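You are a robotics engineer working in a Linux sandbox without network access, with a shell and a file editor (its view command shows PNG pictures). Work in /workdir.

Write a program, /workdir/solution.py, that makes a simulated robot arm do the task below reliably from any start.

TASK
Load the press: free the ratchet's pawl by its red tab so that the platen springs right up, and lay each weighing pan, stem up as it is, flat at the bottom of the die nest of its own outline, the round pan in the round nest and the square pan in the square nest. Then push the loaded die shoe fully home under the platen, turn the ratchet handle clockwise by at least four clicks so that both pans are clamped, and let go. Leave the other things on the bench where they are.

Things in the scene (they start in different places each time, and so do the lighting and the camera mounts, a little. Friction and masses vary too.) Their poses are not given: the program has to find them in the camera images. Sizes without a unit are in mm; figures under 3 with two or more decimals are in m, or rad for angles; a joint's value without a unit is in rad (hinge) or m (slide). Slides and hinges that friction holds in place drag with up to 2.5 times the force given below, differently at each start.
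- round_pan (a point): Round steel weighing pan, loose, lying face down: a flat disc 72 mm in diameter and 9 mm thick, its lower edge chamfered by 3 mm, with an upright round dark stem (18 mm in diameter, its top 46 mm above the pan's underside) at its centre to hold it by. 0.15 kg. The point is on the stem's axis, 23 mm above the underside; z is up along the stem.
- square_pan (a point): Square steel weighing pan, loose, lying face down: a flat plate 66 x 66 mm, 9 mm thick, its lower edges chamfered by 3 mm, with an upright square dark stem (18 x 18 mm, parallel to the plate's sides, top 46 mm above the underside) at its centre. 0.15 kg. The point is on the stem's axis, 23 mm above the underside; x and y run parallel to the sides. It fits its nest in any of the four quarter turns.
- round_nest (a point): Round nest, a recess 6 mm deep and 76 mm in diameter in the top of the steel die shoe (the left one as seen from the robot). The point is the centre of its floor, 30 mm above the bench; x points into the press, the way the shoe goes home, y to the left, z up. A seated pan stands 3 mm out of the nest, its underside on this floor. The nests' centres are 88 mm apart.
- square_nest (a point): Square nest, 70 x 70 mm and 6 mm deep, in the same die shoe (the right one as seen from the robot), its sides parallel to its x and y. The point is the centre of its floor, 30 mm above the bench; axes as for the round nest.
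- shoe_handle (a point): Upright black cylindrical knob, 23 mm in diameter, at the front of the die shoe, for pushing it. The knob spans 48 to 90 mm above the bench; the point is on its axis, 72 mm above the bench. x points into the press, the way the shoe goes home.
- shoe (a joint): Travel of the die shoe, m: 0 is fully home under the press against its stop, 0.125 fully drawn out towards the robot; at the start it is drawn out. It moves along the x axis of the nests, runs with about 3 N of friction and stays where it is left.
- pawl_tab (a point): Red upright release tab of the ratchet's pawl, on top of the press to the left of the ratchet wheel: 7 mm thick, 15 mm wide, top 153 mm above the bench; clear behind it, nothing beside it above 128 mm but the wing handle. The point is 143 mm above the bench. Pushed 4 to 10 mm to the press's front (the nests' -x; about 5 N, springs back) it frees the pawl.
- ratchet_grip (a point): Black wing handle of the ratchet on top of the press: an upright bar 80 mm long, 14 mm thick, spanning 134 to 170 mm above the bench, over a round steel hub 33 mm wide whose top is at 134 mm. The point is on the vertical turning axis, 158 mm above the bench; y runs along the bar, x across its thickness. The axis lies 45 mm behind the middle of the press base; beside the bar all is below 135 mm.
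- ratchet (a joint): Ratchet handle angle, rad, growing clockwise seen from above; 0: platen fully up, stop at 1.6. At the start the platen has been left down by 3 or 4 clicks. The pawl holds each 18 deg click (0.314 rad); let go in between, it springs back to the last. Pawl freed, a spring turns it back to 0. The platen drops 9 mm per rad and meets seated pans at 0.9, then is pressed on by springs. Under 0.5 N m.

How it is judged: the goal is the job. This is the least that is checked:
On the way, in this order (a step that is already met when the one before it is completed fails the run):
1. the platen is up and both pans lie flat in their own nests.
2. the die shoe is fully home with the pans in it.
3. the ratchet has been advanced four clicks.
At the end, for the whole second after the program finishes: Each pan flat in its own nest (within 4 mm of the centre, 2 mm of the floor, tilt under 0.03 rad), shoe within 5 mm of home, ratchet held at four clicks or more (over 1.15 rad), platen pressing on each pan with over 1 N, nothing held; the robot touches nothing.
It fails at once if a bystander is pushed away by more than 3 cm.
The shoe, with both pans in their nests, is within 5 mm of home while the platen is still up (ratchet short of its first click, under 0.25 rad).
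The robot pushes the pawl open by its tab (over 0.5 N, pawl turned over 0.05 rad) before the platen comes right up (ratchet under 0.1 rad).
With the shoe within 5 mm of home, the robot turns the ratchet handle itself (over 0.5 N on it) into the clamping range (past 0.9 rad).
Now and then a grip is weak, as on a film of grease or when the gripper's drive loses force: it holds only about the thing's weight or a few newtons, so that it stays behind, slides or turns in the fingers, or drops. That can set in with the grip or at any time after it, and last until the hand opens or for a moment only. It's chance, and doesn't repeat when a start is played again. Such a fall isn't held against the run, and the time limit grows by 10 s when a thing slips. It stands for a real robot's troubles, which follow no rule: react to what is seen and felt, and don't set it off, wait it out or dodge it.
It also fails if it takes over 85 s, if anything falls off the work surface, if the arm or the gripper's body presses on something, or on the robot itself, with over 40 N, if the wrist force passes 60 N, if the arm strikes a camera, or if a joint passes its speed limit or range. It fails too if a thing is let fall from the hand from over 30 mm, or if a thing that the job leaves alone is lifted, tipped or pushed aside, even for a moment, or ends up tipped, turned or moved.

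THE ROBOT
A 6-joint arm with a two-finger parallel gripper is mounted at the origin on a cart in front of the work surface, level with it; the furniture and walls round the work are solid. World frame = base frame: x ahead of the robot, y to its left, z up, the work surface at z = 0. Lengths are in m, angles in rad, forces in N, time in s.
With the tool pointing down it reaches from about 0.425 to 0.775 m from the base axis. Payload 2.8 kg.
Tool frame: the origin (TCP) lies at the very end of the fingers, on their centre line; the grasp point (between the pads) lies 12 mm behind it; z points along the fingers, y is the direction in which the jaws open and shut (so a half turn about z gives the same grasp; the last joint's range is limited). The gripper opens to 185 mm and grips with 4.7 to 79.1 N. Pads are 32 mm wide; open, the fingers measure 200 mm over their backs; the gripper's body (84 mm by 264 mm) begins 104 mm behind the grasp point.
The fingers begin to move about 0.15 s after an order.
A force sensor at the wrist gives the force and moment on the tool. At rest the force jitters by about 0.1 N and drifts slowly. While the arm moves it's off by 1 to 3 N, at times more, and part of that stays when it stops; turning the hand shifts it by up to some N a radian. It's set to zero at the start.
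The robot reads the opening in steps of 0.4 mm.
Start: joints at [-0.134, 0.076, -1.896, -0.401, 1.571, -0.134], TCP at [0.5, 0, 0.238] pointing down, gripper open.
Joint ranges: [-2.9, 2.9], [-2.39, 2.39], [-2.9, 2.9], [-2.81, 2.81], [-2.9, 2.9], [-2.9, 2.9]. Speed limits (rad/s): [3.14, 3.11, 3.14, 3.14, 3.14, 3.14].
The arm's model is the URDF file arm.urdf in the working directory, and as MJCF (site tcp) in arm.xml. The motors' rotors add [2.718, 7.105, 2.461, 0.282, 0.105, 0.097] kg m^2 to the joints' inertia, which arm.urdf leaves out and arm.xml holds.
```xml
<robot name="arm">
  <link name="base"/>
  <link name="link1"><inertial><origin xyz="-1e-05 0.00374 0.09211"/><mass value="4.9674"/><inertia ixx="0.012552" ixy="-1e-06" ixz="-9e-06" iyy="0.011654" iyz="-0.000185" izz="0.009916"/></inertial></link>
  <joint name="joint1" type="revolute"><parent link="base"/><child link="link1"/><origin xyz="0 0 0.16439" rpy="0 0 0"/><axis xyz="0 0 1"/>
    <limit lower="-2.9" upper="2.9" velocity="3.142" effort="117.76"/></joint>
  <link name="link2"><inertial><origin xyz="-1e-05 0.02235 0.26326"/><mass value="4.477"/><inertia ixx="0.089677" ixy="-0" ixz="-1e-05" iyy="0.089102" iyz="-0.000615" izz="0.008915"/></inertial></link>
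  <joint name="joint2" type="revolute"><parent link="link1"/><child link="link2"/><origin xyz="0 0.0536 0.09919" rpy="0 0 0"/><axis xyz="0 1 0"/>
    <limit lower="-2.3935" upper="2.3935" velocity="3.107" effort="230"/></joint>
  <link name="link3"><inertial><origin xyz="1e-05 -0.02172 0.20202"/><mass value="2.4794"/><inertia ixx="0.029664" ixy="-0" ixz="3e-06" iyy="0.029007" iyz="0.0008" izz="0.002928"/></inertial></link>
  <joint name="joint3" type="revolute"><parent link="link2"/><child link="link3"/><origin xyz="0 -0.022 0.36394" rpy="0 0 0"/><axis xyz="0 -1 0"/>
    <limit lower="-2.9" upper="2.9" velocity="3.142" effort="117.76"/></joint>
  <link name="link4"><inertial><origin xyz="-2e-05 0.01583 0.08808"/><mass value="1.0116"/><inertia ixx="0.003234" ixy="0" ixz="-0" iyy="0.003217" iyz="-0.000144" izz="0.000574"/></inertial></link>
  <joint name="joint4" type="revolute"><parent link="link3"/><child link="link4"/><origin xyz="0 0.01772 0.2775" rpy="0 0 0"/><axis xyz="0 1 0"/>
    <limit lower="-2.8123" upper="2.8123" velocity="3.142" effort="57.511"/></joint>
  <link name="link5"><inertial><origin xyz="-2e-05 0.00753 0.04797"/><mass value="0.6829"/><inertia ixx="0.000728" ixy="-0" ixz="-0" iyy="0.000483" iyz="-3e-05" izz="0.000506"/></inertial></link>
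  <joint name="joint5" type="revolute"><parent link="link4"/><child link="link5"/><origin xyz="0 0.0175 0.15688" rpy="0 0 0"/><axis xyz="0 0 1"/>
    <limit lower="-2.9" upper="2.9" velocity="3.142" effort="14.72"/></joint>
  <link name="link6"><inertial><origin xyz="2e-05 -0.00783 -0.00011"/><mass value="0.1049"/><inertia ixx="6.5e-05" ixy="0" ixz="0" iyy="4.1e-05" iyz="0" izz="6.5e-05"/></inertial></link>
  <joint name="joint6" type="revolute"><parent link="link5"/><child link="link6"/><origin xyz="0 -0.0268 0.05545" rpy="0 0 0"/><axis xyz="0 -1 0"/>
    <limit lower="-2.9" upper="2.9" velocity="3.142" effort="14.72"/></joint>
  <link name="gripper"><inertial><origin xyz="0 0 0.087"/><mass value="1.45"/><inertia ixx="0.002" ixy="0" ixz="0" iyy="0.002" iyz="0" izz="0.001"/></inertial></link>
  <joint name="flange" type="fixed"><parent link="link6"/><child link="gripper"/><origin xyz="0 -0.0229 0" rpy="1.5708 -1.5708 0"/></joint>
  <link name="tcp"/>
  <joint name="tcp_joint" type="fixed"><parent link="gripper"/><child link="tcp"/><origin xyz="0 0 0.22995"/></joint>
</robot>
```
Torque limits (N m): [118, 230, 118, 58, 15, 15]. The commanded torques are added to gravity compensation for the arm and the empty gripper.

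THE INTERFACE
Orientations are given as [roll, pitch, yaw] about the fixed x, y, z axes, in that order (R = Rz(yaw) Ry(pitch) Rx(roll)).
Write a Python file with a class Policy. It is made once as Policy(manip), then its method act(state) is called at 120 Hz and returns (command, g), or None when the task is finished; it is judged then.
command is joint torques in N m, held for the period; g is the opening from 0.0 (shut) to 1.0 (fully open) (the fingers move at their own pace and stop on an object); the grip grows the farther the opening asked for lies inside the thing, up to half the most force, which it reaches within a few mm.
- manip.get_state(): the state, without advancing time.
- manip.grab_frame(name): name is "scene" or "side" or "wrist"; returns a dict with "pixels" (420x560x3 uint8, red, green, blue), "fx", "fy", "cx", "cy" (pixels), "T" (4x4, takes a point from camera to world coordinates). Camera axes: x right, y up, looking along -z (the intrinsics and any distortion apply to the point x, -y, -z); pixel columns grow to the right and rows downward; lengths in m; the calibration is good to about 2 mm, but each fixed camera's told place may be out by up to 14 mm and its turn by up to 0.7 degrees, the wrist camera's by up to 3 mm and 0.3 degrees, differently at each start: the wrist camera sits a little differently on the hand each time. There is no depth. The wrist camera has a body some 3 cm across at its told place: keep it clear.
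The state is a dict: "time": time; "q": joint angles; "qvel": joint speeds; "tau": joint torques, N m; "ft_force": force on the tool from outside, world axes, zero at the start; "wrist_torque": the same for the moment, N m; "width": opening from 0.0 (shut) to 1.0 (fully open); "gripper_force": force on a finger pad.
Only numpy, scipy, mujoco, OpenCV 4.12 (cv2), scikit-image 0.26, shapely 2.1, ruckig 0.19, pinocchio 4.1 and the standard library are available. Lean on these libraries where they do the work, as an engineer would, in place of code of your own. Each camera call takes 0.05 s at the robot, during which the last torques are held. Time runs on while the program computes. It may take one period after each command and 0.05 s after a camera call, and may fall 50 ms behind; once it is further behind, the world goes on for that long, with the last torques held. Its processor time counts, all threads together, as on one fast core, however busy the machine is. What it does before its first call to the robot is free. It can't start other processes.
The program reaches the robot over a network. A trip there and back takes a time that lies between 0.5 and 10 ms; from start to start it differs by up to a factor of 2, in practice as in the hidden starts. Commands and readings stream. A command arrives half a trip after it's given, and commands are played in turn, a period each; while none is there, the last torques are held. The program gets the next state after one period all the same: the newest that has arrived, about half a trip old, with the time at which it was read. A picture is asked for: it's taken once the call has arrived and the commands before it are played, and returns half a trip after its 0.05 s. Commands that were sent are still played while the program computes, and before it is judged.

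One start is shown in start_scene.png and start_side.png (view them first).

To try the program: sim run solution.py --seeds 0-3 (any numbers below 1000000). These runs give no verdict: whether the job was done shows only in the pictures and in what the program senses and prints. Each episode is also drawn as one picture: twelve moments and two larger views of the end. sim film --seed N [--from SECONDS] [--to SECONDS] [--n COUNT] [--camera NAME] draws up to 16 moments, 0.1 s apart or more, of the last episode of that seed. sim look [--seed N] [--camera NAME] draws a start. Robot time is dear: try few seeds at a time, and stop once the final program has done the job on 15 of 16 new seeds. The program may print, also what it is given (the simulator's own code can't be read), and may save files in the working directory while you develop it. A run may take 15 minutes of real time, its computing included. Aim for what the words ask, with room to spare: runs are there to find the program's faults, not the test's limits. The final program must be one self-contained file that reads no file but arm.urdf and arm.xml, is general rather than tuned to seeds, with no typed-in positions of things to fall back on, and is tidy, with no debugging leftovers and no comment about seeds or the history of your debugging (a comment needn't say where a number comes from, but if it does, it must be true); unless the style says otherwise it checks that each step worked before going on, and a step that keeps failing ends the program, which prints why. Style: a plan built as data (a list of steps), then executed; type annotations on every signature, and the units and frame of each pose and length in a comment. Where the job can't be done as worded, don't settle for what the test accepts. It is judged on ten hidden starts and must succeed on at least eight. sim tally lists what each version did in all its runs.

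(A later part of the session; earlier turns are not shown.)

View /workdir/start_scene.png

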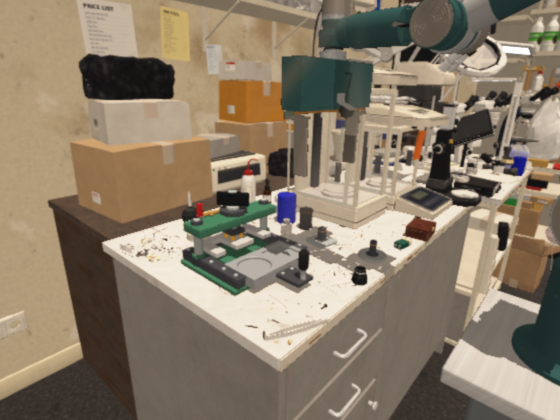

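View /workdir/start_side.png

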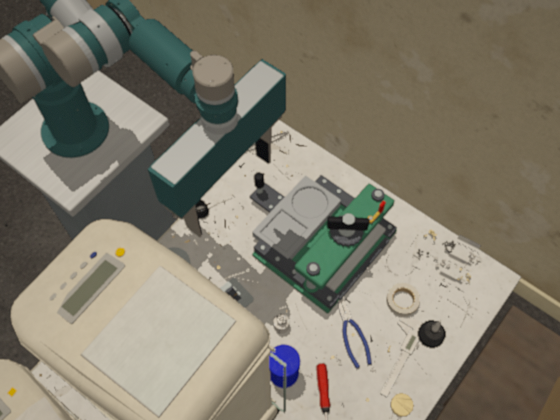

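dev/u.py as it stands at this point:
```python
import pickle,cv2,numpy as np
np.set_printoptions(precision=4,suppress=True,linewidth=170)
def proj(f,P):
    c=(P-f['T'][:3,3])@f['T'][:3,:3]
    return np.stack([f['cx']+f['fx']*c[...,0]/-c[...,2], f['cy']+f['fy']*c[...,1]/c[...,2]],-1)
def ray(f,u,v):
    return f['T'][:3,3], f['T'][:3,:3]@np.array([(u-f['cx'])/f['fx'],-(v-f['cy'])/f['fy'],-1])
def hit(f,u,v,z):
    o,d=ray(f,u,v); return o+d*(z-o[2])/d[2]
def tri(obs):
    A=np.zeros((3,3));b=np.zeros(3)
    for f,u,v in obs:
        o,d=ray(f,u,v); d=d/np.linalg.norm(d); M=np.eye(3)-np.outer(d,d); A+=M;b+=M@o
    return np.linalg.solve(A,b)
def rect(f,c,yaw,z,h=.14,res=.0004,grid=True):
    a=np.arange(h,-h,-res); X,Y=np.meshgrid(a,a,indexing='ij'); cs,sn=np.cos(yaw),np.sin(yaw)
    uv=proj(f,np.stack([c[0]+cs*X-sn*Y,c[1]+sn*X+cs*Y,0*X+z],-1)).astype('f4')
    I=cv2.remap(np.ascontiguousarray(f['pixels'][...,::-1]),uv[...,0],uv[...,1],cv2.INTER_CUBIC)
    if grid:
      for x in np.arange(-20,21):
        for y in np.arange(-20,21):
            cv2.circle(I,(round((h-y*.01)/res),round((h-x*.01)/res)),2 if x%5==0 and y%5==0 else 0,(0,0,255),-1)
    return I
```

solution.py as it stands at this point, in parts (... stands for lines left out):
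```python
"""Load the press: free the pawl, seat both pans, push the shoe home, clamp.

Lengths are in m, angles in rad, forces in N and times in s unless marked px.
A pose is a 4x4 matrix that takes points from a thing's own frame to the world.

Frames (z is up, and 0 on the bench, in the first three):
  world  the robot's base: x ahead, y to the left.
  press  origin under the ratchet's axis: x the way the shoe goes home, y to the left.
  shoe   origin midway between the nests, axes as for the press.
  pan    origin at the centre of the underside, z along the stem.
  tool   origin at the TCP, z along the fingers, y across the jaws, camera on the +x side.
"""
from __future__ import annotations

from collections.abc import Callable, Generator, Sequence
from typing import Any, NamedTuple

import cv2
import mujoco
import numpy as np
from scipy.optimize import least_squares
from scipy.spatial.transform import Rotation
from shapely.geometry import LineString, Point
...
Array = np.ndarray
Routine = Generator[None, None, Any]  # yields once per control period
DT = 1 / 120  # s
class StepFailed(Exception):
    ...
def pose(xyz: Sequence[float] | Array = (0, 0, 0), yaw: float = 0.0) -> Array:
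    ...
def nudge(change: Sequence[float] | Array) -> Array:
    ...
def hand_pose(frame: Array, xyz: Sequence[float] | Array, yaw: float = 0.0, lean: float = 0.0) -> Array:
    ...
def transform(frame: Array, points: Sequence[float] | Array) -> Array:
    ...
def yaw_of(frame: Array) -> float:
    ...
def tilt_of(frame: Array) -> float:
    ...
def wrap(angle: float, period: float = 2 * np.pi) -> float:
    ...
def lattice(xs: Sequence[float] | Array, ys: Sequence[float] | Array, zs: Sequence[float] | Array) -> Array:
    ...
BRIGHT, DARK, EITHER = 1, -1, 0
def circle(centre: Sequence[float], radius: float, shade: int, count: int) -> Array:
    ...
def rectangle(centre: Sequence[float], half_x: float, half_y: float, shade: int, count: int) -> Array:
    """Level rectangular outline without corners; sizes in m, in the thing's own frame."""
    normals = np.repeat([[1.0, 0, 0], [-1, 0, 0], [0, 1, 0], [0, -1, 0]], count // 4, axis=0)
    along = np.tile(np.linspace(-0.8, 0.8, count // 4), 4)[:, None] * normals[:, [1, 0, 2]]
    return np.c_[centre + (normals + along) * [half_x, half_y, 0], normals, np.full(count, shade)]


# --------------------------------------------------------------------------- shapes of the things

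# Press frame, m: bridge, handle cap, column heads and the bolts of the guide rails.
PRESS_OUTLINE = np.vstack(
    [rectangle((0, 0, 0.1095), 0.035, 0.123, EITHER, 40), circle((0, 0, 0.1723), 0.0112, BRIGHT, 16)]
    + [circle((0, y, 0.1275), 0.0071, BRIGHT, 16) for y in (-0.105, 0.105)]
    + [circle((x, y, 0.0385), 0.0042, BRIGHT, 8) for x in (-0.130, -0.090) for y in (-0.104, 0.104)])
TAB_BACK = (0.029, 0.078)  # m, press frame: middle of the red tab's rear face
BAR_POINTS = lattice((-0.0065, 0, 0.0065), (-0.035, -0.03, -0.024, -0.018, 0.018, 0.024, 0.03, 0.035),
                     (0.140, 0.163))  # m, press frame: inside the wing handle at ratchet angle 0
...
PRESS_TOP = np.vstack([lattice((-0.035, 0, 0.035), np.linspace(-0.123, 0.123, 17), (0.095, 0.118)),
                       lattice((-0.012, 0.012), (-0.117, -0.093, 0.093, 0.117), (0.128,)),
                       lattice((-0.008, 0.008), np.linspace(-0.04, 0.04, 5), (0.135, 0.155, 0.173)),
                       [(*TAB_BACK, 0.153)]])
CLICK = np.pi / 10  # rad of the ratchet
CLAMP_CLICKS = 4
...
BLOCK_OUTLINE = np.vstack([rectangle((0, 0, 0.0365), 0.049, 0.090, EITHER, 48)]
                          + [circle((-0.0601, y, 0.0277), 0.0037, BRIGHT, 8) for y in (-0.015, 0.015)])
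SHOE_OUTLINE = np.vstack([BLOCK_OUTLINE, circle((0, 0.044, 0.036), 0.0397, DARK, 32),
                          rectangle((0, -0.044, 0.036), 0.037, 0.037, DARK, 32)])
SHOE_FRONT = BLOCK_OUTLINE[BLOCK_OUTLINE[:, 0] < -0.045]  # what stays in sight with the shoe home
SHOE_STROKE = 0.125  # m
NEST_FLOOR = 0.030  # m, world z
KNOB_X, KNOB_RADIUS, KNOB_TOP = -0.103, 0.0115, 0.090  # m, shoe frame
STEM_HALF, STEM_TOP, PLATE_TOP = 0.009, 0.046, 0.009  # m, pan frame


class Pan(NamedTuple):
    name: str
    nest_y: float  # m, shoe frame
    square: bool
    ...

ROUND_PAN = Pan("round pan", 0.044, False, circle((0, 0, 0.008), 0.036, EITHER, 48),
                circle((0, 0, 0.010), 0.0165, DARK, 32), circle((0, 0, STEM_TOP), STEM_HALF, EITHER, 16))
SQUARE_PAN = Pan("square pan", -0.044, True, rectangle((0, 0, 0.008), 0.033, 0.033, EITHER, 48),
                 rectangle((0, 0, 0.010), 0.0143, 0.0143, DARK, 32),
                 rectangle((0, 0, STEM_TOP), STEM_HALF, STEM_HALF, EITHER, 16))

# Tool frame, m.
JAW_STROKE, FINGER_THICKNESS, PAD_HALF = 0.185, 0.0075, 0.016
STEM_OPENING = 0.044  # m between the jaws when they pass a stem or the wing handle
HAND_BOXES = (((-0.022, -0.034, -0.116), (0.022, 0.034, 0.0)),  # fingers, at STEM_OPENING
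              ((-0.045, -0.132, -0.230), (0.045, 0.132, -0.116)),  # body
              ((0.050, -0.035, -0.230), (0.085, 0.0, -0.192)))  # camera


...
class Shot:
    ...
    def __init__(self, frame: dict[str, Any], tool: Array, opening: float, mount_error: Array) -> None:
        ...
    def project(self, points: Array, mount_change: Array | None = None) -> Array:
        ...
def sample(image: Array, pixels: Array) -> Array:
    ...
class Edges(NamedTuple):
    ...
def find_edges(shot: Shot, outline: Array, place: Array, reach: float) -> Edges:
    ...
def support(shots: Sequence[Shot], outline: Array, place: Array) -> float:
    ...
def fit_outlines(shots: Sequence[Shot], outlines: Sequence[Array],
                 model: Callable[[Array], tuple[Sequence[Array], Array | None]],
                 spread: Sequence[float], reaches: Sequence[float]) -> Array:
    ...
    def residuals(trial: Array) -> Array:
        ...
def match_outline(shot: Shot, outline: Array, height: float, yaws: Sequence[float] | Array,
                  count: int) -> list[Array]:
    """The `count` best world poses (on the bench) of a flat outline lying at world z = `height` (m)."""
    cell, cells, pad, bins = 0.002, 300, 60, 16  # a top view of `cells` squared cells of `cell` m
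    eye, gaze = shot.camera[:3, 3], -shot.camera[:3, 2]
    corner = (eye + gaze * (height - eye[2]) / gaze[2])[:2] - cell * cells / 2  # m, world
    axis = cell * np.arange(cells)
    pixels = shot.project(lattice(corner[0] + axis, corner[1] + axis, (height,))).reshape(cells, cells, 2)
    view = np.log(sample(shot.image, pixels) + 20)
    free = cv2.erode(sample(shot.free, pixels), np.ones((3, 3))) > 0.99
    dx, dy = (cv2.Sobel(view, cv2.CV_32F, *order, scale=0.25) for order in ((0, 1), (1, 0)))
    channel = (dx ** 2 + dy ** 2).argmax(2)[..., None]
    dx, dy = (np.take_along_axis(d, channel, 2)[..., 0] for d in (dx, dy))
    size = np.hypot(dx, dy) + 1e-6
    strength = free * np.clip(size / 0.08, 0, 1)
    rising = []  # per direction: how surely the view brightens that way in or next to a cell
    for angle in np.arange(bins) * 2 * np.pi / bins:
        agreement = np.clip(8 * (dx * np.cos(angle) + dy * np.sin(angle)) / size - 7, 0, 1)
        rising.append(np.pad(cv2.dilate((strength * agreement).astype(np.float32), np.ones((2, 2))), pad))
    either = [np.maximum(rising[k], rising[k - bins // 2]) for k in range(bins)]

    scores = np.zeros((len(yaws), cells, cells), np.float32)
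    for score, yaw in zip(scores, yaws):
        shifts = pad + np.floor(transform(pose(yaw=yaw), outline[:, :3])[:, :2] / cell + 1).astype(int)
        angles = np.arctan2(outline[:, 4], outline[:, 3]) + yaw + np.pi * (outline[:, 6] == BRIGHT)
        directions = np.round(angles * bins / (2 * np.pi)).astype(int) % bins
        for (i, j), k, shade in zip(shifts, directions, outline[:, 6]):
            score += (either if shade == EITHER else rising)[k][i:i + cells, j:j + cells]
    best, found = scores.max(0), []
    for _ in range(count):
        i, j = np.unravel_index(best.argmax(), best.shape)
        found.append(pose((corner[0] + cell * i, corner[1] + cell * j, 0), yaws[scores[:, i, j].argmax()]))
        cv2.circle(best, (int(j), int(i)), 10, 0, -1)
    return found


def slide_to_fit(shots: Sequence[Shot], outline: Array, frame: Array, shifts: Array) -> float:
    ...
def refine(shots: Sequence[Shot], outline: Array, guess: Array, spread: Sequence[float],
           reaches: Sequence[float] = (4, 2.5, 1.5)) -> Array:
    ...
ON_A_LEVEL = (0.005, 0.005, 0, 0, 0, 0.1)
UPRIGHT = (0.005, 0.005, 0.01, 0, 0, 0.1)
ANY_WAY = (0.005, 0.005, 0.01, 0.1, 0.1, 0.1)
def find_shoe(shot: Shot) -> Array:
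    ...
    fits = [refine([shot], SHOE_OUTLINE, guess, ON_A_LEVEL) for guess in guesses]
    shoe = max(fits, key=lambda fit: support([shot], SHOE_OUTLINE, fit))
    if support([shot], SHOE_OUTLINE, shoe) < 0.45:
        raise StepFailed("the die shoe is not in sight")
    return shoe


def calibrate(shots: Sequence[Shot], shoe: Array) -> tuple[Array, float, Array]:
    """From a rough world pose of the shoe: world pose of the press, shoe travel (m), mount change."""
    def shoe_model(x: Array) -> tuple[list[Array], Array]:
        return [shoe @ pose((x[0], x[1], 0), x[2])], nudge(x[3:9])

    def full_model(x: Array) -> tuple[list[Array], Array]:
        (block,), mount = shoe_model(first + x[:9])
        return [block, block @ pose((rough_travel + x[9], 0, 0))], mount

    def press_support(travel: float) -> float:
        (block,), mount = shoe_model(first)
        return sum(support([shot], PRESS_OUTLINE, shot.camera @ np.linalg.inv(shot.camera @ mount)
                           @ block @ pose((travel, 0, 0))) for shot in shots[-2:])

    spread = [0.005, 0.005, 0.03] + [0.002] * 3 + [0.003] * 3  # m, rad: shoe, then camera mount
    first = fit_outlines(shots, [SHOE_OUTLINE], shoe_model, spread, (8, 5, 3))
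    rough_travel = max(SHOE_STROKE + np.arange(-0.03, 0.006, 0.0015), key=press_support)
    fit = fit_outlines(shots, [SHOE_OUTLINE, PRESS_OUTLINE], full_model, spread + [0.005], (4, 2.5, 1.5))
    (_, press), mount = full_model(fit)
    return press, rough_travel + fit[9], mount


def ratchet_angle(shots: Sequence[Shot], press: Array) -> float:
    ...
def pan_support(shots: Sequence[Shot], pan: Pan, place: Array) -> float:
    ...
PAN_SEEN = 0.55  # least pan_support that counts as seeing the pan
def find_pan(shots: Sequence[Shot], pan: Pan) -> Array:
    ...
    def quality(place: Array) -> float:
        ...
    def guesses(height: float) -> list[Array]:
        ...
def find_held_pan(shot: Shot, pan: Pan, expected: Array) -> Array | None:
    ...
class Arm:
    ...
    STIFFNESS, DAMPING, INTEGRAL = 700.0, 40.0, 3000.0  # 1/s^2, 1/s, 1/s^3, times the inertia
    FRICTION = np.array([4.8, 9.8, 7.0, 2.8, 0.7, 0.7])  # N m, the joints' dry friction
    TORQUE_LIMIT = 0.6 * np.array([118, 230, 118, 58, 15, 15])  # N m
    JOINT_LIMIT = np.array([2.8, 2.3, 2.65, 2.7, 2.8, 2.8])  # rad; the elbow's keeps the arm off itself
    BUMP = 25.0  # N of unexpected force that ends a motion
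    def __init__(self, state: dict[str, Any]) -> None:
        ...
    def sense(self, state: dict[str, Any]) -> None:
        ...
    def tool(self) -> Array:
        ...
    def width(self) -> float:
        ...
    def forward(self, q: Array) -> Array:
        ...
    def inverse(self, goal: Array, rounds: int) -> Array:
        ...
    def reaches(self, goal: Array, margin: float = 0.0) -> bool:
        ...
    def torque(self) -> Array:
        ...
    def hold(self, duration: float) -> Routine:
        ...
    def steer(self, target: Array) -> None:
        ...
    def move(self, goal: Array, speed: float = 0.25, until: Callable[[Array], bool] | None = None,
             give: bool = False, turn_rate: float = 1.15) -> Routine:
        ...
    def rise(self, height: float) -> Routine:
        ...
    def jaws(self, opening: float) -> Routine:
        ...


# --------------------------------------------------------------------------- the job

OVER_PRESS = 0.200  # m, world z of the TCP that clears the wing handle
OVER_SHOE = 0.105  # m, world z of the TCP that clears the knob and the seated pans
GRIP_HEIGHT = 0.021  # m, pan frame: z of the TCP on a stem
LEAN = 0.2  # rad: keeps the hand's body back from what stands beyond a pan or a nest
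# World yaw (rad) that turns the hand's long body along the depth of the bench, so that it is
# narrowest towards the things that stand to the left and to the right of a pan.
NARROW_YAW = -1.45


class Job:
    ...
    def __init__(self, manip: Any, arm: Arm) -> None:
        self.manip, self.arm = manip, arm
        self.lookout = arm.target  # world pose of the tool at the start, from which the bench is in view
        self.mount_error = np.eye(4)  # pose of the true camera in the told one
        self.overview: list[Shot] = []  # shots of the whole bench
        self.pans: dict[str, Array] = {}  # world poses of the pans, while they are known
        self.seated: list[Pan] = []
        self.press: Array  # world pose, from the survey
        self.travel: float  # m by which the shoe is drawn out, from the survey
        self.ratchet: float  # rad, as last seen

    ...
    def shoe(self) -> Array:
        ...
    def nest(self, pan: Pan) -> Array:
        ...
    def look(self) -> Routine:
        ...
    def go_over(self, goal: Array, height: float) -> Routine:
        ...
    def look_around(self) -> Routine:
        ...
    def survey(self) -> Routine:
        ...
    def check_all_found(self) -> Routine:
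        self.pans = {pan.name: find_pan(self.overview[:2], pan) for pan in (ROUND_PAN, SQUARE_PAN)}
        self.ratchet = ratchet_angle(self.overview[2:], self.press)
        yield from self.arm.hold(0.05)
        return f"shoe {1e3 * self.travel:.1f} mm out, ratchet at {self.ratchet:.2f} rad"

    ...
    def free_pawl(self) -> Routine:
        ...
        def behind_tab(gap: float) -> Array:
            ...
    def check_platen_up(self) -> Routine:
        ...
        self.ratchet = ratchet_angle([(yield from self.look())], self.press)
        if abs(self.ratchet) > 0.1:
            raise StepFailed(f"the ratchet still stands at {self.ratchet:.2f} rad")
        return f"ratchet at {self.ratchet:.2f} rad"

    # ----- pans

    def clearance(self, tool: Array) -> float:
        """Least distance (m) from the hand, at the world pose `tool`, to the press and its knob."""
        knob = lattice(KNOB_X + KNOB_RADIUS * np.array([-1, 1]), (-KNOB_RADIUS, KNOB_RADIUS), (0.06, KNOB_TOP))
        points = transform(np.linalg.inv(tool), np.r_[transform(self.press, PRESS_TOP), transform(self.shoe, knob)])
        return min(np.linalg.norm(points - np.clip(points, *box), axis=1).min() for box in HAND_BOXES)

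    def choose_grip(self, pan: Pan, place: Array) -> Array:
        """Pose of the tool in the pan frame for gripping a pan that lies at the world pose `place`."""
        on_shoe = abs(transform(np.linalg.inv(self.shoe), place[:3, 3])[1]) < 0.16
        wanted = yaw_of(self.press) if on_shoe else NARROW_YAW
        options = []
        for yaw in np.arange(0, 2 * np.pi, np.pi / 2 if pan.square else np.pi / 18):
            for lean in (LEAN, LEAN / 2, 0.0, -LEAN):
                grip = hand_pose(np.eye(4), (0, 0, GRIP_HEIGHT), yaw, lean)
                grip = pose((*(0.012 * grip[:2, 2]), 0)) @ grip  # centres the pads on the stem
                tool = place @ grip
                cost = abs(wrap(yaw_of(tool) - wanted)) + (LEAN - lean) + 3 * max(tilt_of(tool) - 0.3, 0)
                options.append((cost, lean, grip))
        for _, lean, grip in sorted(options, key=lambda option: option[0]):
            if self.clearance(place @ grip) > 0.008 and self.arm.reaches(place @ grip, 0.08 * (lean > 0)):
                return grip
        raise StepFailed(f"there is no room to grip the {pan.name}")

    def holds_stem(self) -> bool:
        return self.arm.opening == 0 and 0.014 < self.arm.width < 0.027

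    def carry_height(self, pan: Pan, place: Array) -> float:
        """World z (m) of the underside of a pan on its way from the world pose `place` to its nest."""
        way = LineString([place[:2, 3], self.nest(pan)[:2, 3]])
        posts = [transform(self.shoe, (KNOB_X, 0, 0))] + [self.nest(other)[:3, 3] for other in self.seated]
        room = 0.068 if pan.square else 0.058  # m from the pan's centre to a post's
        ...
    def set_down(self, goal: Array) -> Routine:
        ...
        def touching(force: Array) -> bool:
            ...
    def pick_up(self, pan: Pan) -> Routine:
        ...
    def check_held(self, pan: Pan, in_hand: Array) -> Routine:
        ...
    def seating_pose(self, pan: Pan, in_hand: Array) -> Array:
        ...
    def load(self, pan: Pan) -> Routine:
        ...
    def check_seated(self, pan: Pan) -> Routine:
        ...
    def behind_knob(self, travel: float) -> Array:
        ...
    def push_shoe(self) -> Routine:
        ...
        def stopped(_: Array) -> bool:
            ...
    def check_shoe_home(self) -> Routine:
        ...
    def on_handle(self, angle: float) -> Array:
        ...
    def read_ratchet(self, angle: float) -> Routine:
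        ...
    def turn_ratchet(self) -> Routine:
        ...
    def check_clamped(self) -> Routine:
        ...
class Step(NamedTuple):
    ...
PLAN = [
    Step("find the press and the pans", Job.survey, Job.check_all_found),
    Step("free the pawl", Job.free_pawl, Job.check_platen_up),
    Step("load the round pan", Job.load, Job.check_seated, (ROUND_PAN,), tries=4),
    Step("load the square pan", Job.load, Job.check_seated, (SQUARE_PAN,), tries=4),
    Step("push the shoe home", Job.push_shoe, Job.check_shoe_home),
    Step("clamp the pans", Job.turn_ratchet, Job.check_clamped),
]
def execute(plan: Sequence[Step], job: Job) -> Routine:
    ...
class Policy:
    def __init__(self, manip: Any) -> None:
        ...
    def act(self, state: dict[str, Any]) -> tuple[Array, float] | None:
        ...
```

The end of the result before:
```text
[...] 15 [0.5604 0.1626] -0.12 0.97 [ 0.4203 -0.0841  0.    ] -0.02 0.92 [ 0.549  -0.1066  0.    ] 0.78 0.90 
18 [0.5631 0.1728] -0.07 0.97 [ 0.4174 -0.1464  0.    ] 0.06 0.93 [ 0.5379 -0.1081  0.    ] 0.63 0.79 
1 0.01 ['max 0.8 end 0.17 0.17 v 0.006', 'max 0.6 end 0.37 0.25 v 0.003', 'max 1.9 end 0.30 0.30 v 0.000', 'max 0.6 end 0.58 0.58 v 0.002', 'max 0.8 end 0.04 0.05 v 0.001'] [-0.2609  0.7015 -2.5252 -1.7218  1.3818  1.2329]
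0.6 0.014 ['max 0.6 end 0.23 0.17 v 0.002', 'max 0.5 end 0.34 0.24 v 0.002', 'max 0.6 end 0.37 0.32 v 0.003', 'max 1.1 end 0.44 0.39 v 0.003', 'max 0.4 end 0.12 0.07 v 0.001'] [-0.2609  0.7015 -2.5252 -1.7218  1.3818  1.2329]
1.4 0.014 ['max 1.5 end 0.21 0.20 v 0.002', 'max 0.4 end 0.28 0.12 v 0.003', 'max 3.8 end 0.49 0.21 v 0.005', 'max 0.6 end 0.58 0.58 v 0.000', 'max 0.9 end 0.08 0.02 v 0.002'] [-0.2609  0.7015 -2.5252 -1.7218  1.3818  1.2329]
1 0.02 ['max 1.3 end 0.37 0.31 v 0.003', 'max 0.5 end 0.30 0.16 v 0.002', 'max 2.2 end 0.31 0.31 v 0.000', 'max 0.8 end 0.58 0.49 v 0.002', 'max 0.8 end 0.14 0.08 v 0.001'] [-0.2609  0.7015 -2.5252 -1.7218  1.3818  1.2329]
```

```bash
cd /workdir; for s in 6 7 8 9 10 11 12 13 14 15; do sim look --seed $s --camera wrist; done >/dev/null; cat > dev/v.py <<'E'
from u import *
fr,log=pickle.load(open('dev/survey0.pkl','rb'))
W=[f for f in fr if f['name']=='wrist']
I=[cv2.imread(f'pics/look_{i}.png') for i in list(range(3,19,3))+list(range(19,29))]
J=[cv2.resize(i[:210,440:],None,fx=2.6,fy=2.6) for i in I+[W[k]['pixels'][...,::-1] for k in (1,8)]]
cv2.imwrite('dev/a.png',np.vstack([np.hstack(J[i:i+6]) for i in (0,6,12)]))
cv2.imwrite('dev/b.png',np.vstack([np.hstack([j[:330] for j in I[i:i+3]]) for i in (6,9,12)]))
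cv2.imwrite('dev/c.png',np.vstack([np.hstack([rect(W[k],(.6,-.25),0,z,.12,.0005) for k in (0,1,8,9)]) for z in (0.01,.06)]))
E
python dev/v.py
```

View /workdir/dev/a.png

View /workdir/dev/b.png

View /workdir/dev/c.png

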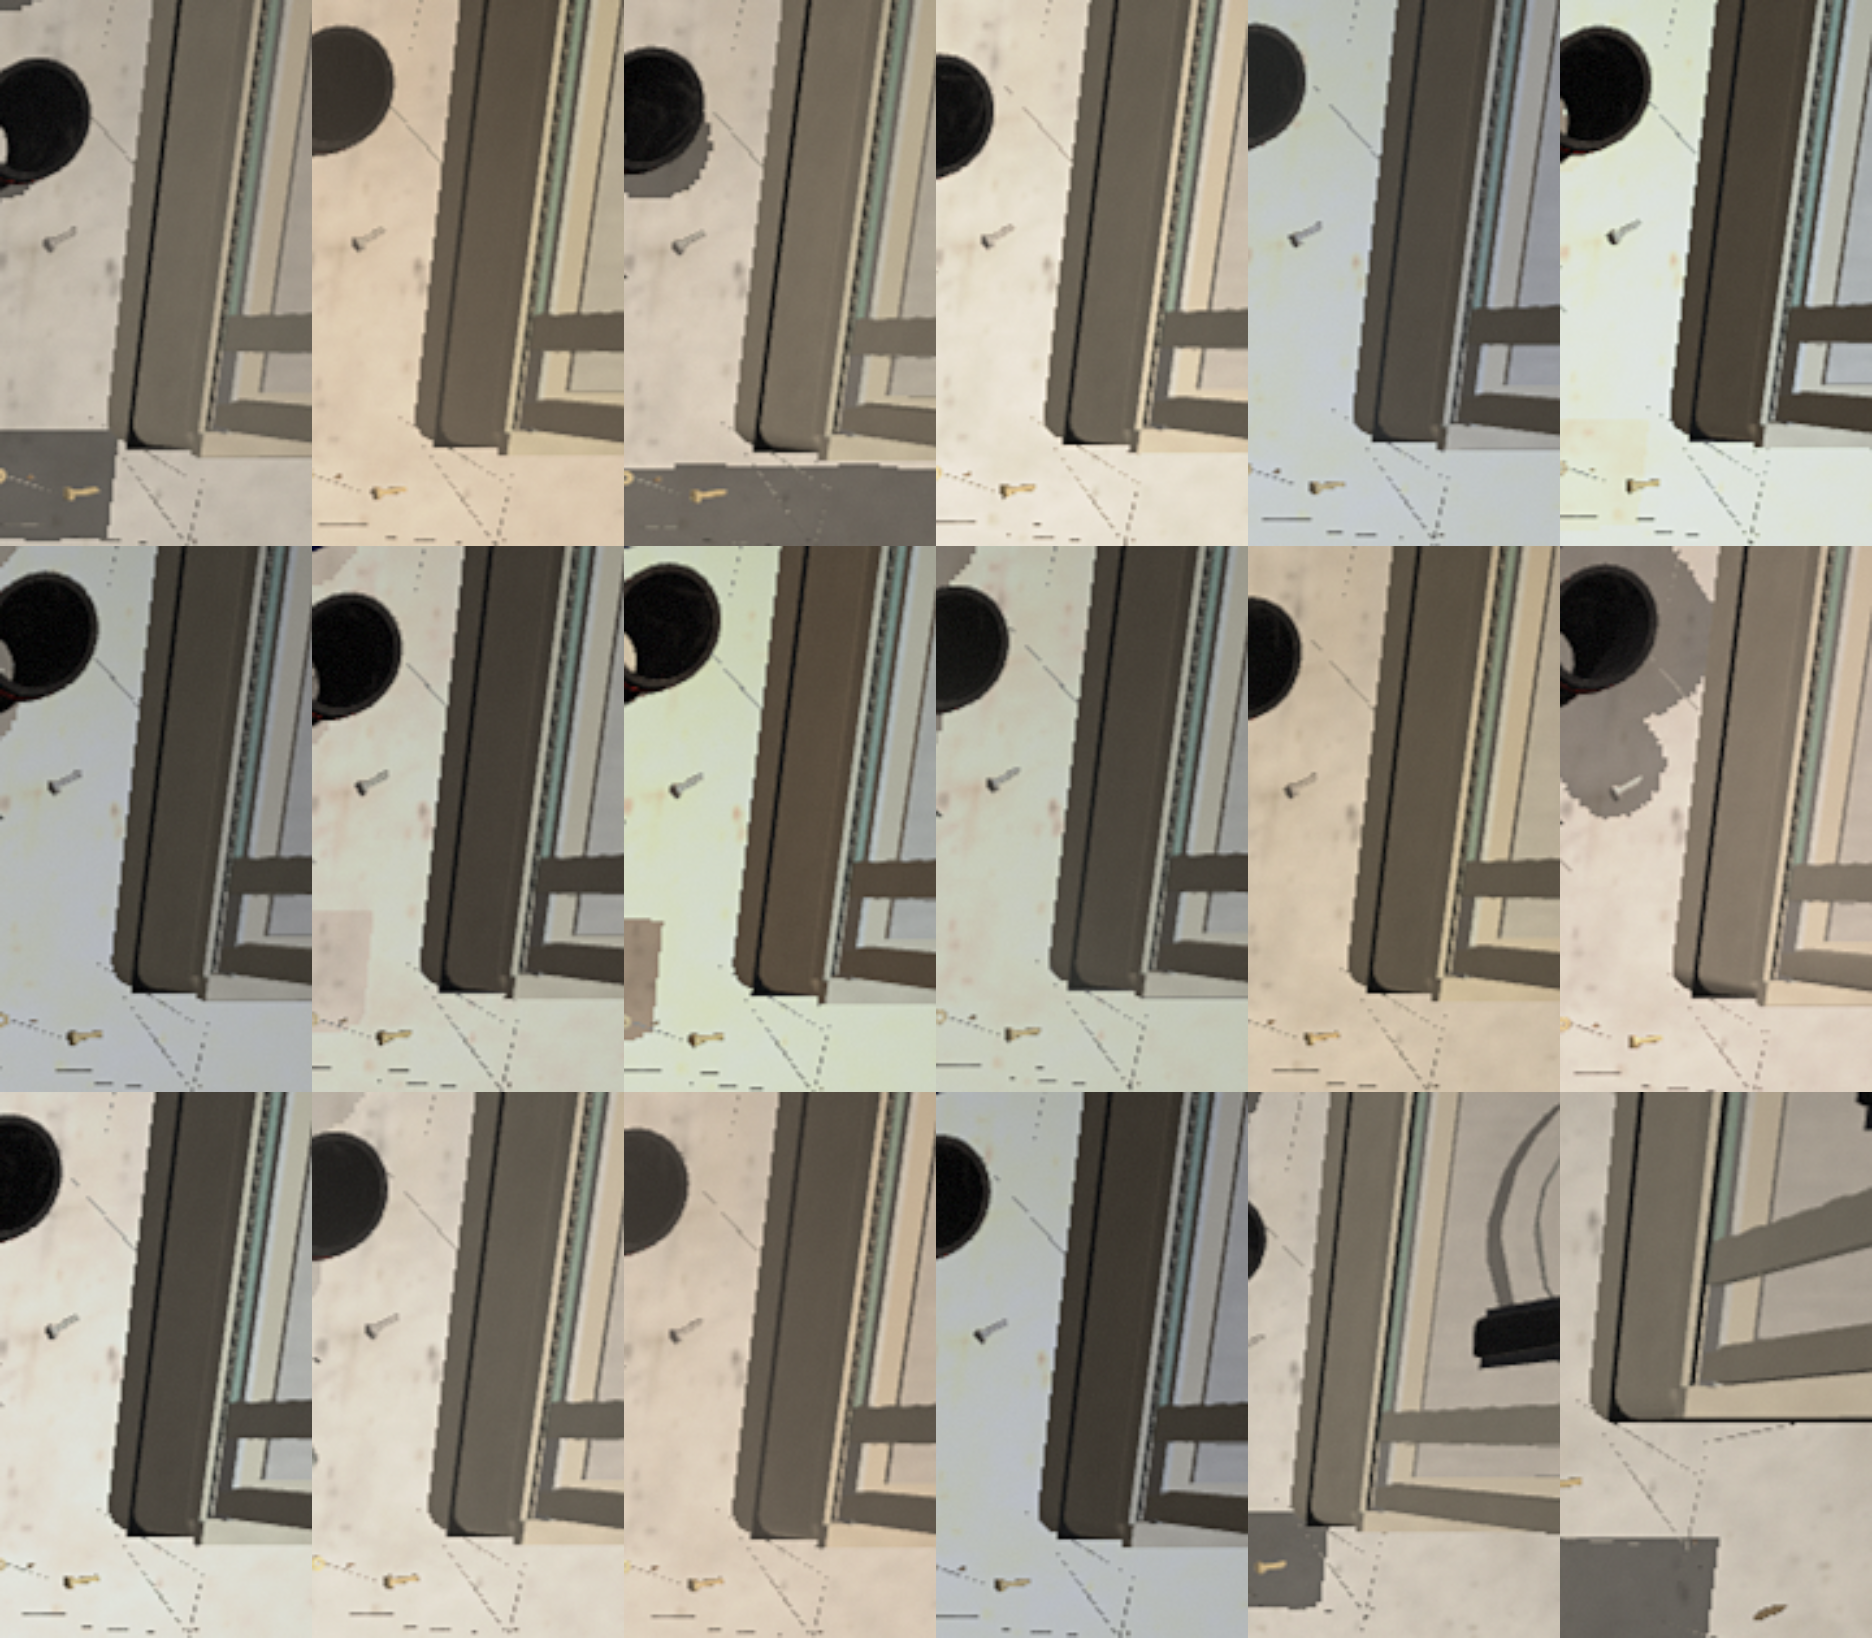

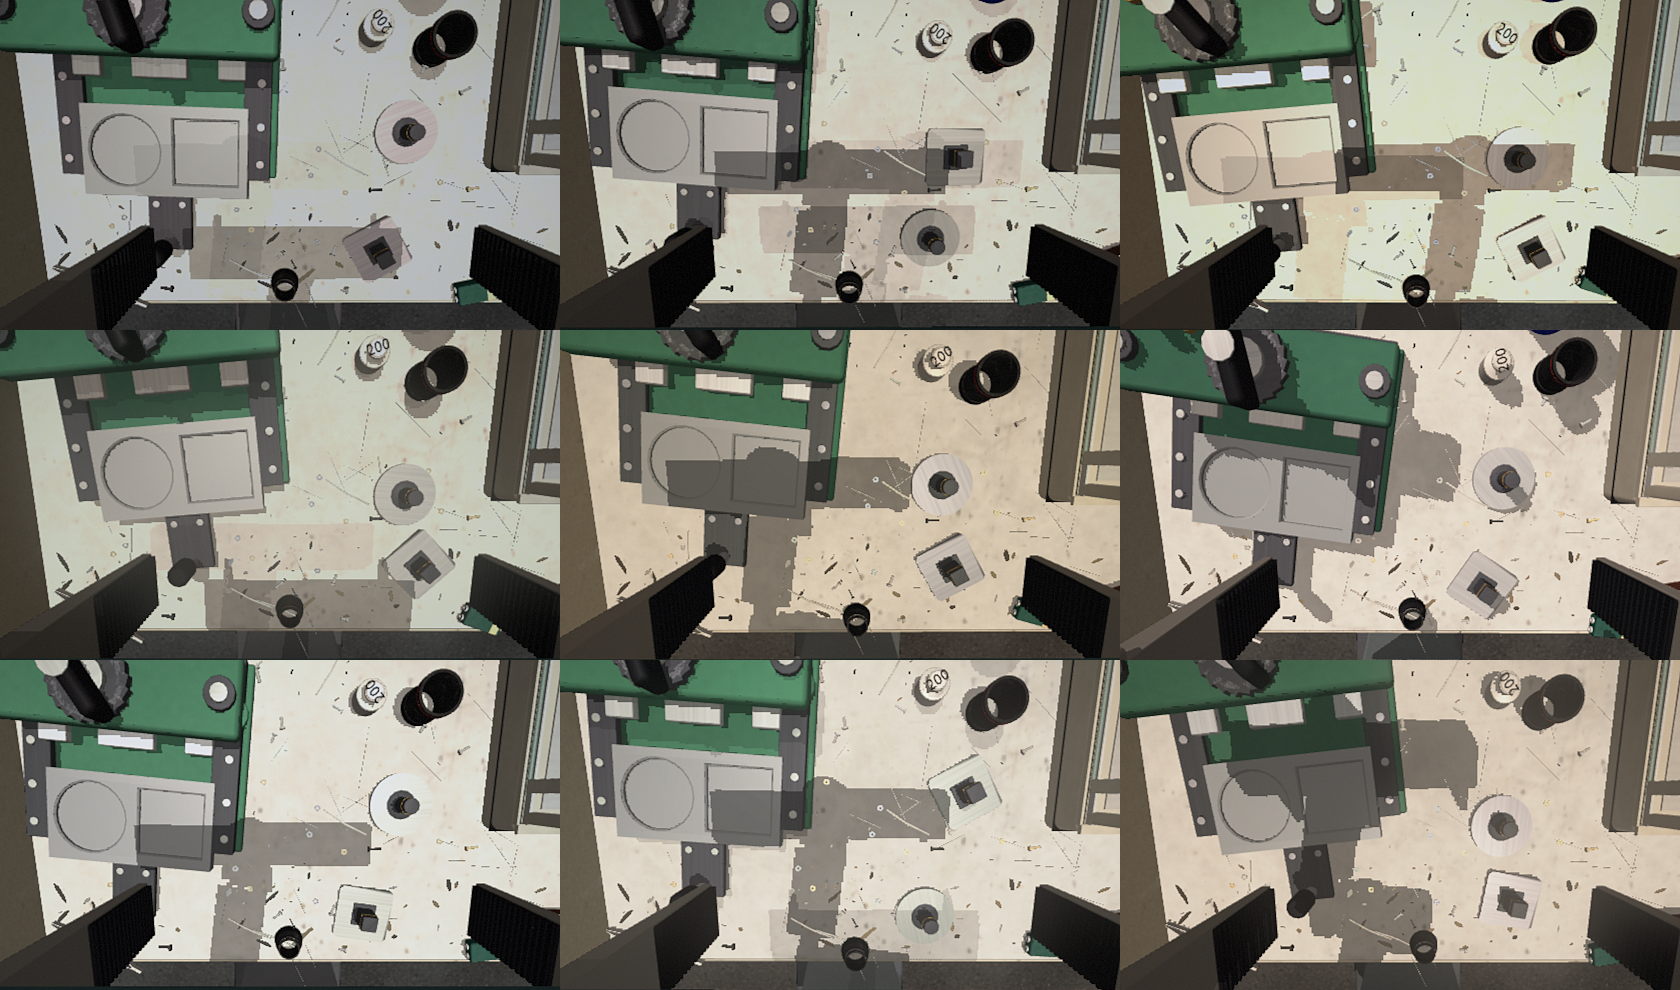

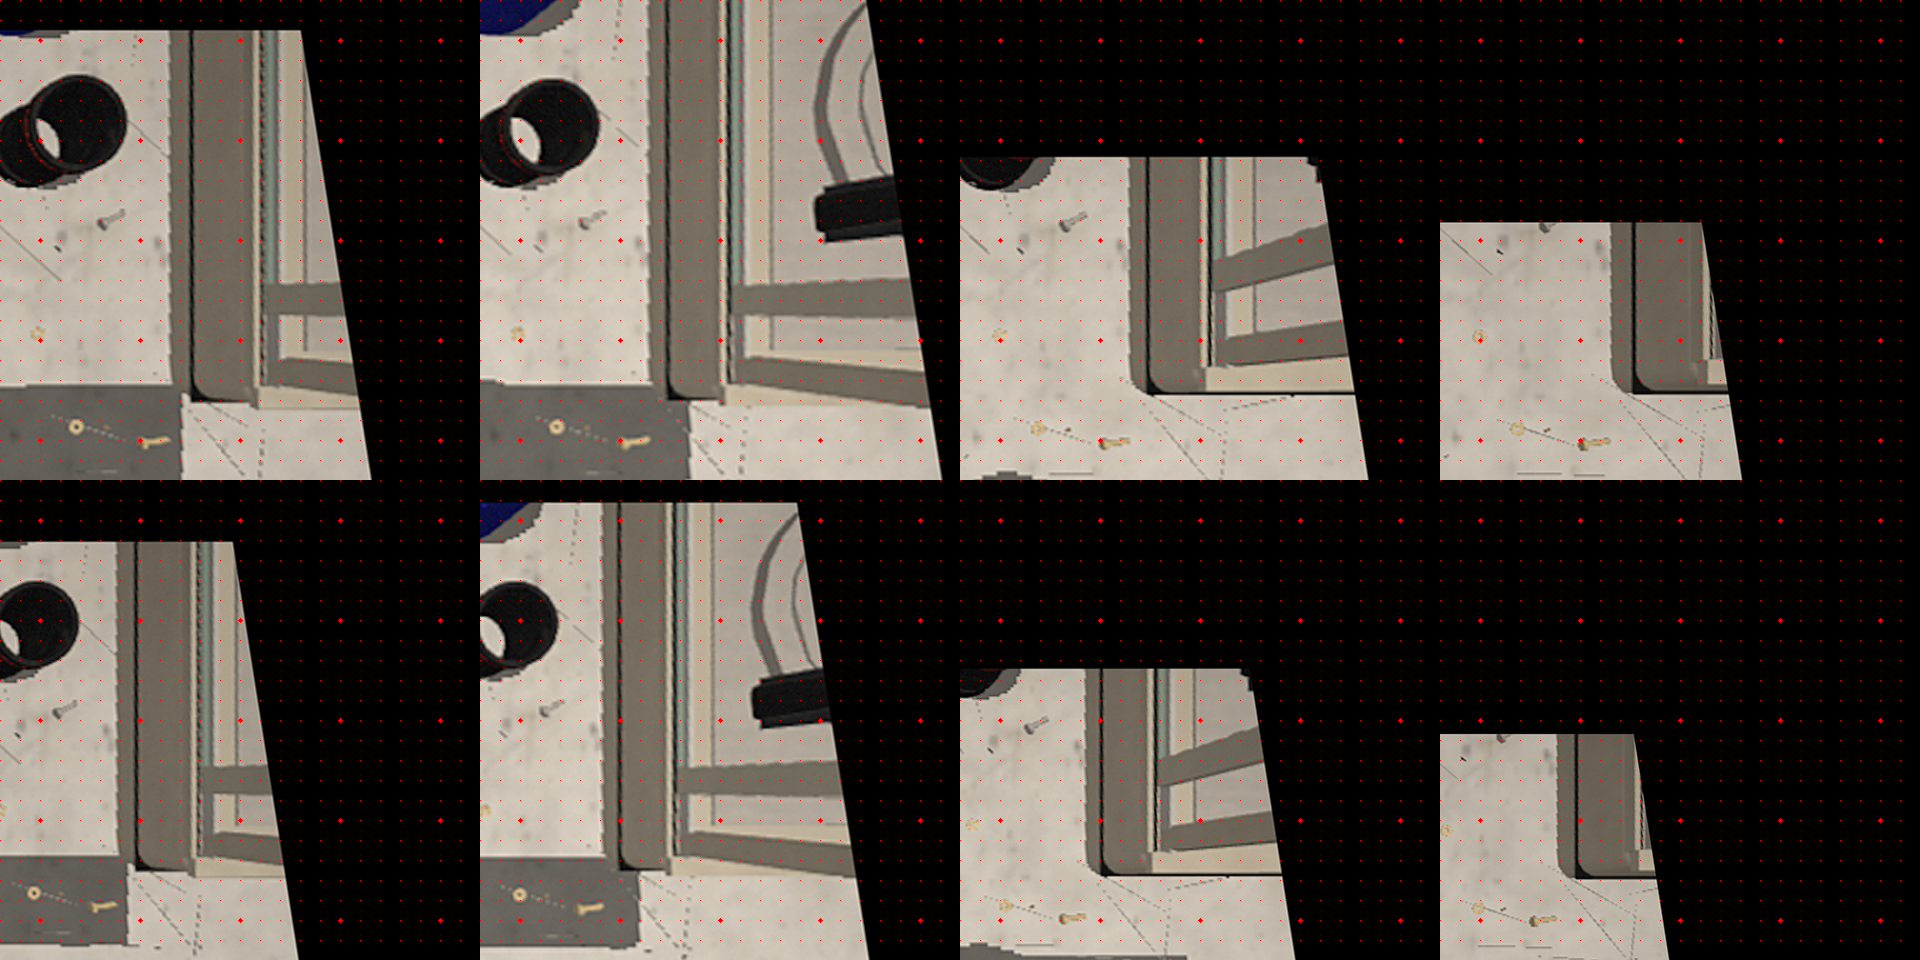

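```bash
cd /workdir; cat > dev/p.py <<'E'
def patch(*pairs):
    s=open('solution.py').read()
    for a,b in zip(pairs[::2],pairs[1::2]):
        assert s.count(a)==1,(s.count(a),a)
        s=s.replace(a,b)
    open('solution.py','w').write(s)
def between(a,b):
    s=open('solution.py').read(); i=s.index(a); return s[i:s.index(b,i)]
E
PYTHONPATH=dev python - <<'E'
from p import *
patch('''# --------------------------------------------------------------------------- shapes''','''def stroke(start: Sequence[float], end: Sequence[float], count: int) -> Array:
    """Straight outline at z = 0, dark on its left; ends (x, y) in m, in the thing's own frame."""
    dx, dy = np.subtract(end, start) / np.linalg.norm(np.subtract(end, start))
    return np.c_[np.linspace(start, end, count), np.tile((0, dy, -dx, 0, DARK), (count, 1))]


# --------------------------------------------------------------------------- shapes''',
'''# Tool frame, m.
''','''# Balance frame, m: the shaded side of the tall balance's plinth and a post of its draught shield,
# as they appear from the middle of the bench in a top view at the height of its foot.
BALANCE_FOOT = 0.010
BALANCE_OUTLINE = np.vstack([stroke((0.15, 0), (0.015, 0), 16), stroke((0.15, -0.009), (0.005, -0.009), 16),
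                             stroke((0.005, -0.041), (0.15, -0.041), 16), stroke((-0.002, -0.012), (-0.002, -0.038), 8),
                             stroke((0.041, -0.056), (0.041, -0.078), 6), stroke((0.056, -0.078), (0.056, -0.056), 6)])
BALANCE_WALLS = np.vstack([lattice(np.linspace(0, 0.27, 14), (0,), np.linspace(0, 0.47, 24)),
                           lattice((0,), np.linspace(-0.12, -0.02, 6), np.linspace(0, 0.47, 24))])

# Tool frame, m.
''',
'''in the first three):
  world  the robot's base: x ahead, y to the left.
  press  origin under the ratchet's axis: x the way the shoe goes home, y to the left.
  shoe   origin midway between the nests, axes as for the press.
  pan    origin at the centre of the underside, z along the stem.
  tool   origin''','''in the first four):
  world    the robot's base: x ahead, y to the left.
  press    origin under the ratchet's axis: x the way the shoe goes home, y to the left.
  shoe     origin midway between the nests, axes as for the press.
  balance  origin at the near left corner of the balance beside the pans, axes as for the world.
  pan      origin at the centre of the underside, z along the stem.
  tool     origin''',
'''def calibrate(''','''def find_balance(shot: Shot) -> Array:
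    """World points (m) on the walls of the tall balance; none if it is not in sight."""
    (corner,) = match_outline(shot, BALANCE_OUTLINE, BALANCE_FOOT, [0.0], 1)
    foot = refine([shot], BALANCE_OUTLINE, corner @ pose((0, 0, BALANCE_FOOT)), (0.003, 0.003, 0, 0, 0, 0))
    return transform(corner, BALANCE_WALLS) if support([shot], BALANCE_OUTLINE, foot) > 0.5 else np.empty((0, 3))


def calibrate(''',
between('LEAN = 0.2','class Job'),'''LEAN = 0.2  # rad, preferred: keeps the hand's body back from what stands beyond a pan or a nest


''',
'''        self.travel: float''','''        self.balance: Array  # world points (m) on its walls, from the survey
        self.travel: float''',
'''        self.ratchet = ratchet_angle(self.overview[2:], self.press)
''','''        self.ratchet = ratchet_angle(self.overview[2:], self.press)
        self.balance = find_balance(self.overview[0])
''',
between('    def clearance','    def holds_stem'),'''    def clearance(self, tool: Array) -> float:
        """Least distance (m) from the hand, at the world pose `tool`, to press, knob and balance."""
        fixed = np.r_[transform(self.press, PRESS_TOP), transform(self.shoe, KNOB_POINTS), self.balance]
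        points = transform(np.linalg.inv(tool), fixed)
        return min(np.linalg.norm(points - np.clip(points, *box), axis=1).min() for box in HAND_BOXES)

    def choose_grip(self, pan: Pan, place: Array) -> Array:
        """Pose of the tool in the pan frame for gripping a pan that lies at the world pose `place`."""
        options = []
        for yaw in np.arange(0, 2 * np.pi, np.pi / 2 if pan.square else np.pi / 12):
            for lean in (-0.2, 0.0, 0.1, LEAN, 0.3, 0.4):
                grip = hand_pose(np.eye(4), (0, 0, GRIP_HEIGHT), yaw, lean)
                grip = pose((*(0.012 * grip[:2, 2]), 0)) @ grip  # centres the pads on the stem
                tool = place @ grip
                if (room := self.clearance(tool)) > 0.005:
                    turn = abs(wrap(yaw_of(tool) - yaw_of(self.press) + np.pi / 4))
                    cost = turn / 2 + abs(lean - LEAN) + 3 * max(tilt_of(tool) - 0.3, 0) + 60 * max(0.025 - room, 0)
                    options.append((cost, grip))
        for margin in (0.05, 0.0):  # rad
            for _, grip in sorted(options, key=lambda option: option[0]):
                seating = self.seating_pose(pan, np.linalg.inv(grip))
                if self.arm.reaches(place @ grip, margin) and self.arm.reaches(seating, margin):
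                    return grip
        raise StepFailed(f"there is no room to grip the {pan.name}")

''',
'''STEM_HALF, STEM_TOP,''','''KNOB_POINTS = lattice((KNOB_X - KNOB_RADIUS, KNOB_X + KNOB_RADIUS), (-KNOB_RADIUS, KNOB_RADIUS), (0.06, KNOB_TOP))
STEM_HALF, STEM_TOP,''',
'0.002, 300, 60, 16','0.002, 330, 80, 16')
E
cat > dev/t2.py <<'E'
import sys,time; sys.path.insert(0,'.')
from u import *
import solution as S
from scipy.spatial.transform import Rotation as Ro
fr,log=pickle.load(open('dev/survey0.pkl','rb'))
W=[f for f in fr if f['name']=='wrist']
def mk(f,o=.185):
    T=np.eye(4);T[:3,3],T[:3,:3]=f['tcp'];return S.Shot(f,T,o,np.eye(4))
for i in list(range(3,19,3))+list(range(19,29)):
    f=dict(W[0]);f['pixels']=cv2.imread(f'pics/look_{i}.png')[...,::-1];s=mk(f)
    b=S.find_balance(s);shoe=S.find_shoe(s);print(i,b[:1,:2],shoe[:2,3],'%.2f %.2f'%(S.yaw_of(shoe),S.support([s],S.SHOE_OUTLINE,shoe)),end=' ')
    for pan in (S.ROUND_PAN,S.SQUARE_PAN):
        q=S.find_pan([s],pan);print(q[:3,3],'%.2f %.2f'%(S.yaw_of(q),S.pan_support([s],pan,q)),end=' ')
    print()
a=S.Arm(dict(q=W[0]['q']));j=S.Job(None,a);j.balance=b;j.travel=.12;U=np.random.default_rng(0).uniform
def path(A,B):
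    w=Ro.from_matrix(A[:3,:3].T@B[:3,:3]).as_rotvec()
    return min(j.clearance(S.pose(s*(B-A)[:3,3])@A@S.nudge((0,0,0,*(s*w)))) for s in np.linspace(0,1,20))
R=[]
for n in range(500):
    j.press=S.pose((U(.525,.57),U(.13,.18),0),U(-.17,.17))@S.pose((.12,0,0));pan=(S.ROUND_PAN,S.SQUARE_PAN,S.SQUARE_PAN)[n%3]
    pl=S.pose((U(.52,.565),U(-.13,-.085),0) if n%2 else (U(.405,.445),U(-.155,-.08),0),U(0,1.57))
    try: g=j.choose_grip(pan,pl)
    except S.StepFailed as e: print(e,pl[:2,3],S.yaw_of(pl));continue
    up=lambda T,z:S.pose((0,0,z-T[2,3]))@T
    T=pl@g;se=j.seating_pose(pan,np.linalg.inv(g))
    prev=up(S.hand_pose(j.nest(S.ROUND_PAN),(0,0,0),0,.2),.105) if pan.square else S.hand_pose(j.press,(.045,.078,.2),-1.57)
    r=[j.clearance(T),path(prev,up(T,prev[2,3])),path(up(T,.087),up(se,.087)),j.clearance(se),path(j.lookout,up(T,.2)),a.inverse(T,16)[2],a.inverse(se,16)[2],a.inverse(j.behind_knob(.13),16)[2],S.tilt_of(T),S.yaw_of(T)];R.append(r)
    if min(r[:5])<.008: print(pl[:2,3],pan.square,np.array(r))
print(np.percentile(R,[0,5,50,95,100],axis=0))
E
OMP_NUM_THREADS=1 OPENBLAS_NUM_THREADS=1 python dev/t2.py
```

```text
3 [[ 0.5206 -0.2166]] [0.5492 0.1515] -0.14 1.00 [ 0.5224 -0.0901  0.    ] 0.00 0.91 [ 0.4341 -0.109   0.    ] 0.37 0.80 
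6 [[ 0.5206 -0.2146]] [0.5412 0.1697] 0.14 0.91 [ 0.5497 -0.1092  0.    ] -0.00 0.91 [ 0.4248 -0.1065  0.    ] 1.27 0.83 
9 [[ 0.5186 -0.2186]] [0.5406 0.1485] -0.12 1.00 [ 0.4134 -0.1295  0.    ] -0.00 0.85 [ 0.5294 -0.1085  0.    ] 1.45 0.81 
12 [[ 0.5226 -0.2166]] [0.53   0.1374] 0.02 0.95 [ 0.5495 -0.1071  0.    ] -0.00 0.89 [ 0.4177 -0.0944  0.    ] 0.37 0.87 
15 [[ 0.5226 -0.2146]] [0.5604 0.1626] -0.12 0.97 [ 0.4203 -0.0841  0.    ] -0.02 0.92 [ 0.549  -0.1066  0.    ] 0.78 0.90 
18 [[ 0.5246 -0.2166]] [0.5631 0.1728] -0.07 0.97 [ 0.4174 -0.1464  0.    ] 0.06 0.93 [ 0.5379 -0.1081  0.    ] 0.63 0.79 
19 [[ 0.5206 -0.2186]] [0.5447 0.1471] -0.04 0.95 [ 0.5661 -0.1256  0.    ] 0.00 0.89 [ 0.4225 -0.0998  0.    ] 0.53 0.84 
20 [[ 0.5206 -0.2166]] [0.5578 0.1808] -0.08 0.98 [ 0.4375 -0.0901  0.    ] -0.00 0.90 [ 0.5374 -0.1144  0.    ] 0.02 0.90 
21 [[ 0.5206 -0.2166]] [0.5404 0.1737] 0.08 0.98 [ 0.5353 -0.1177  0.    ] 0.00 0.88 [ 0.4232 -0.1418  0.    ] 0.51 0.90 
22 [[ 0.5226 -0.2186]] [0.5572 0.1333] 0.08 0.98 [ 0.528  -0.1267  0.    ] 0.00 0.89 [ 0.442  -0.1498  0.    ] 0.77 0.88 
23 [[ 0.5206 -0.2126]] [0.5608 0.1467] -0.10 0.93 [ 0.5396 -0.0988  0.    ] 0.02 0.94 [ 0.4381 -0.115   0.    ] 0.52 0.88 
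24 [[ 0.5186 -0.2186]] [0.5368 0.1593] -0.14 0.77 [ 0.5471 -0.0997  0.    ] -0.00 0.94 [ 0.4151 -0.0808  0.    ] 0.99 0.83 
25 [[ 0.5246 -0.2166]] [0.5354 0.186 ] -0.10 0.89 [ 0.5516 -0.1201  0.    ] -0.00 0.81 [ 0.4169 -0.0816  0.    ] 1.42 0.87 
26 [[ 0.5226 -0.2206]] [0.5606 0.1758] -0.07 0.97 [ 0.4141 -0.0841  0.    ] -0.00 0.93 [ 0.5649 -0.1245  0.    ] 0.50 0.90 
27 [[ 0.5226 -0.2166]] [0.5555 0.1369] 0.11 0.92 [ 0.5261 -0.099   0.    ] 0.00 0.85 [ 0.4343 -0.1144  0.    ] 1.41 0.74 
28 [[ 0.5206 -0.2146]] [0.5509 0.1842] -0.14 0.90 [ 0.4224 -0.1127  0.    ] -0.00 0.85 [ 0.565  -0.0996  0.    ] 0.81 0.81 
[ 0.5646 -0.119 ] True [ 0.0325  0.0072  0.0142  0.0623  0.0486 -2.0174 -2.3005 -2.4896  0.2    -1.5067]
[ 0.5611 -0.1296] False [ 0.0312  0.0257  0.0064  0.0623  0.0404 -2.0673 -2.1733 -2.4982  0.2    -1.2815]
[[ 0.0115  0.0072  0.0064  0.0512  0.0119 -2.5994 -2.4037 -2.5595  0.     -2.0832]
 [ 0.0247  0.0214  0.0213  0.0573  0.0254 -2.5915 -2.2954 -2.529   0.     -1.7673]
 [ 0.0547  0.0298  0.0429  0.0623  0.0483 -2.4083 -2.1622 -2.4527  0.2    -0.9045]
 [ 0.0905  0.0562  0.0616  0.0658  0.0642 -2.0112 -1.9773 -2.374   0.3    -0.3572]
 [ 0.1053  0.0633  0.063   0.0658  0.0704 -1.8761 -1.8098 -2.3149  0.4    -0.0471]]
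```

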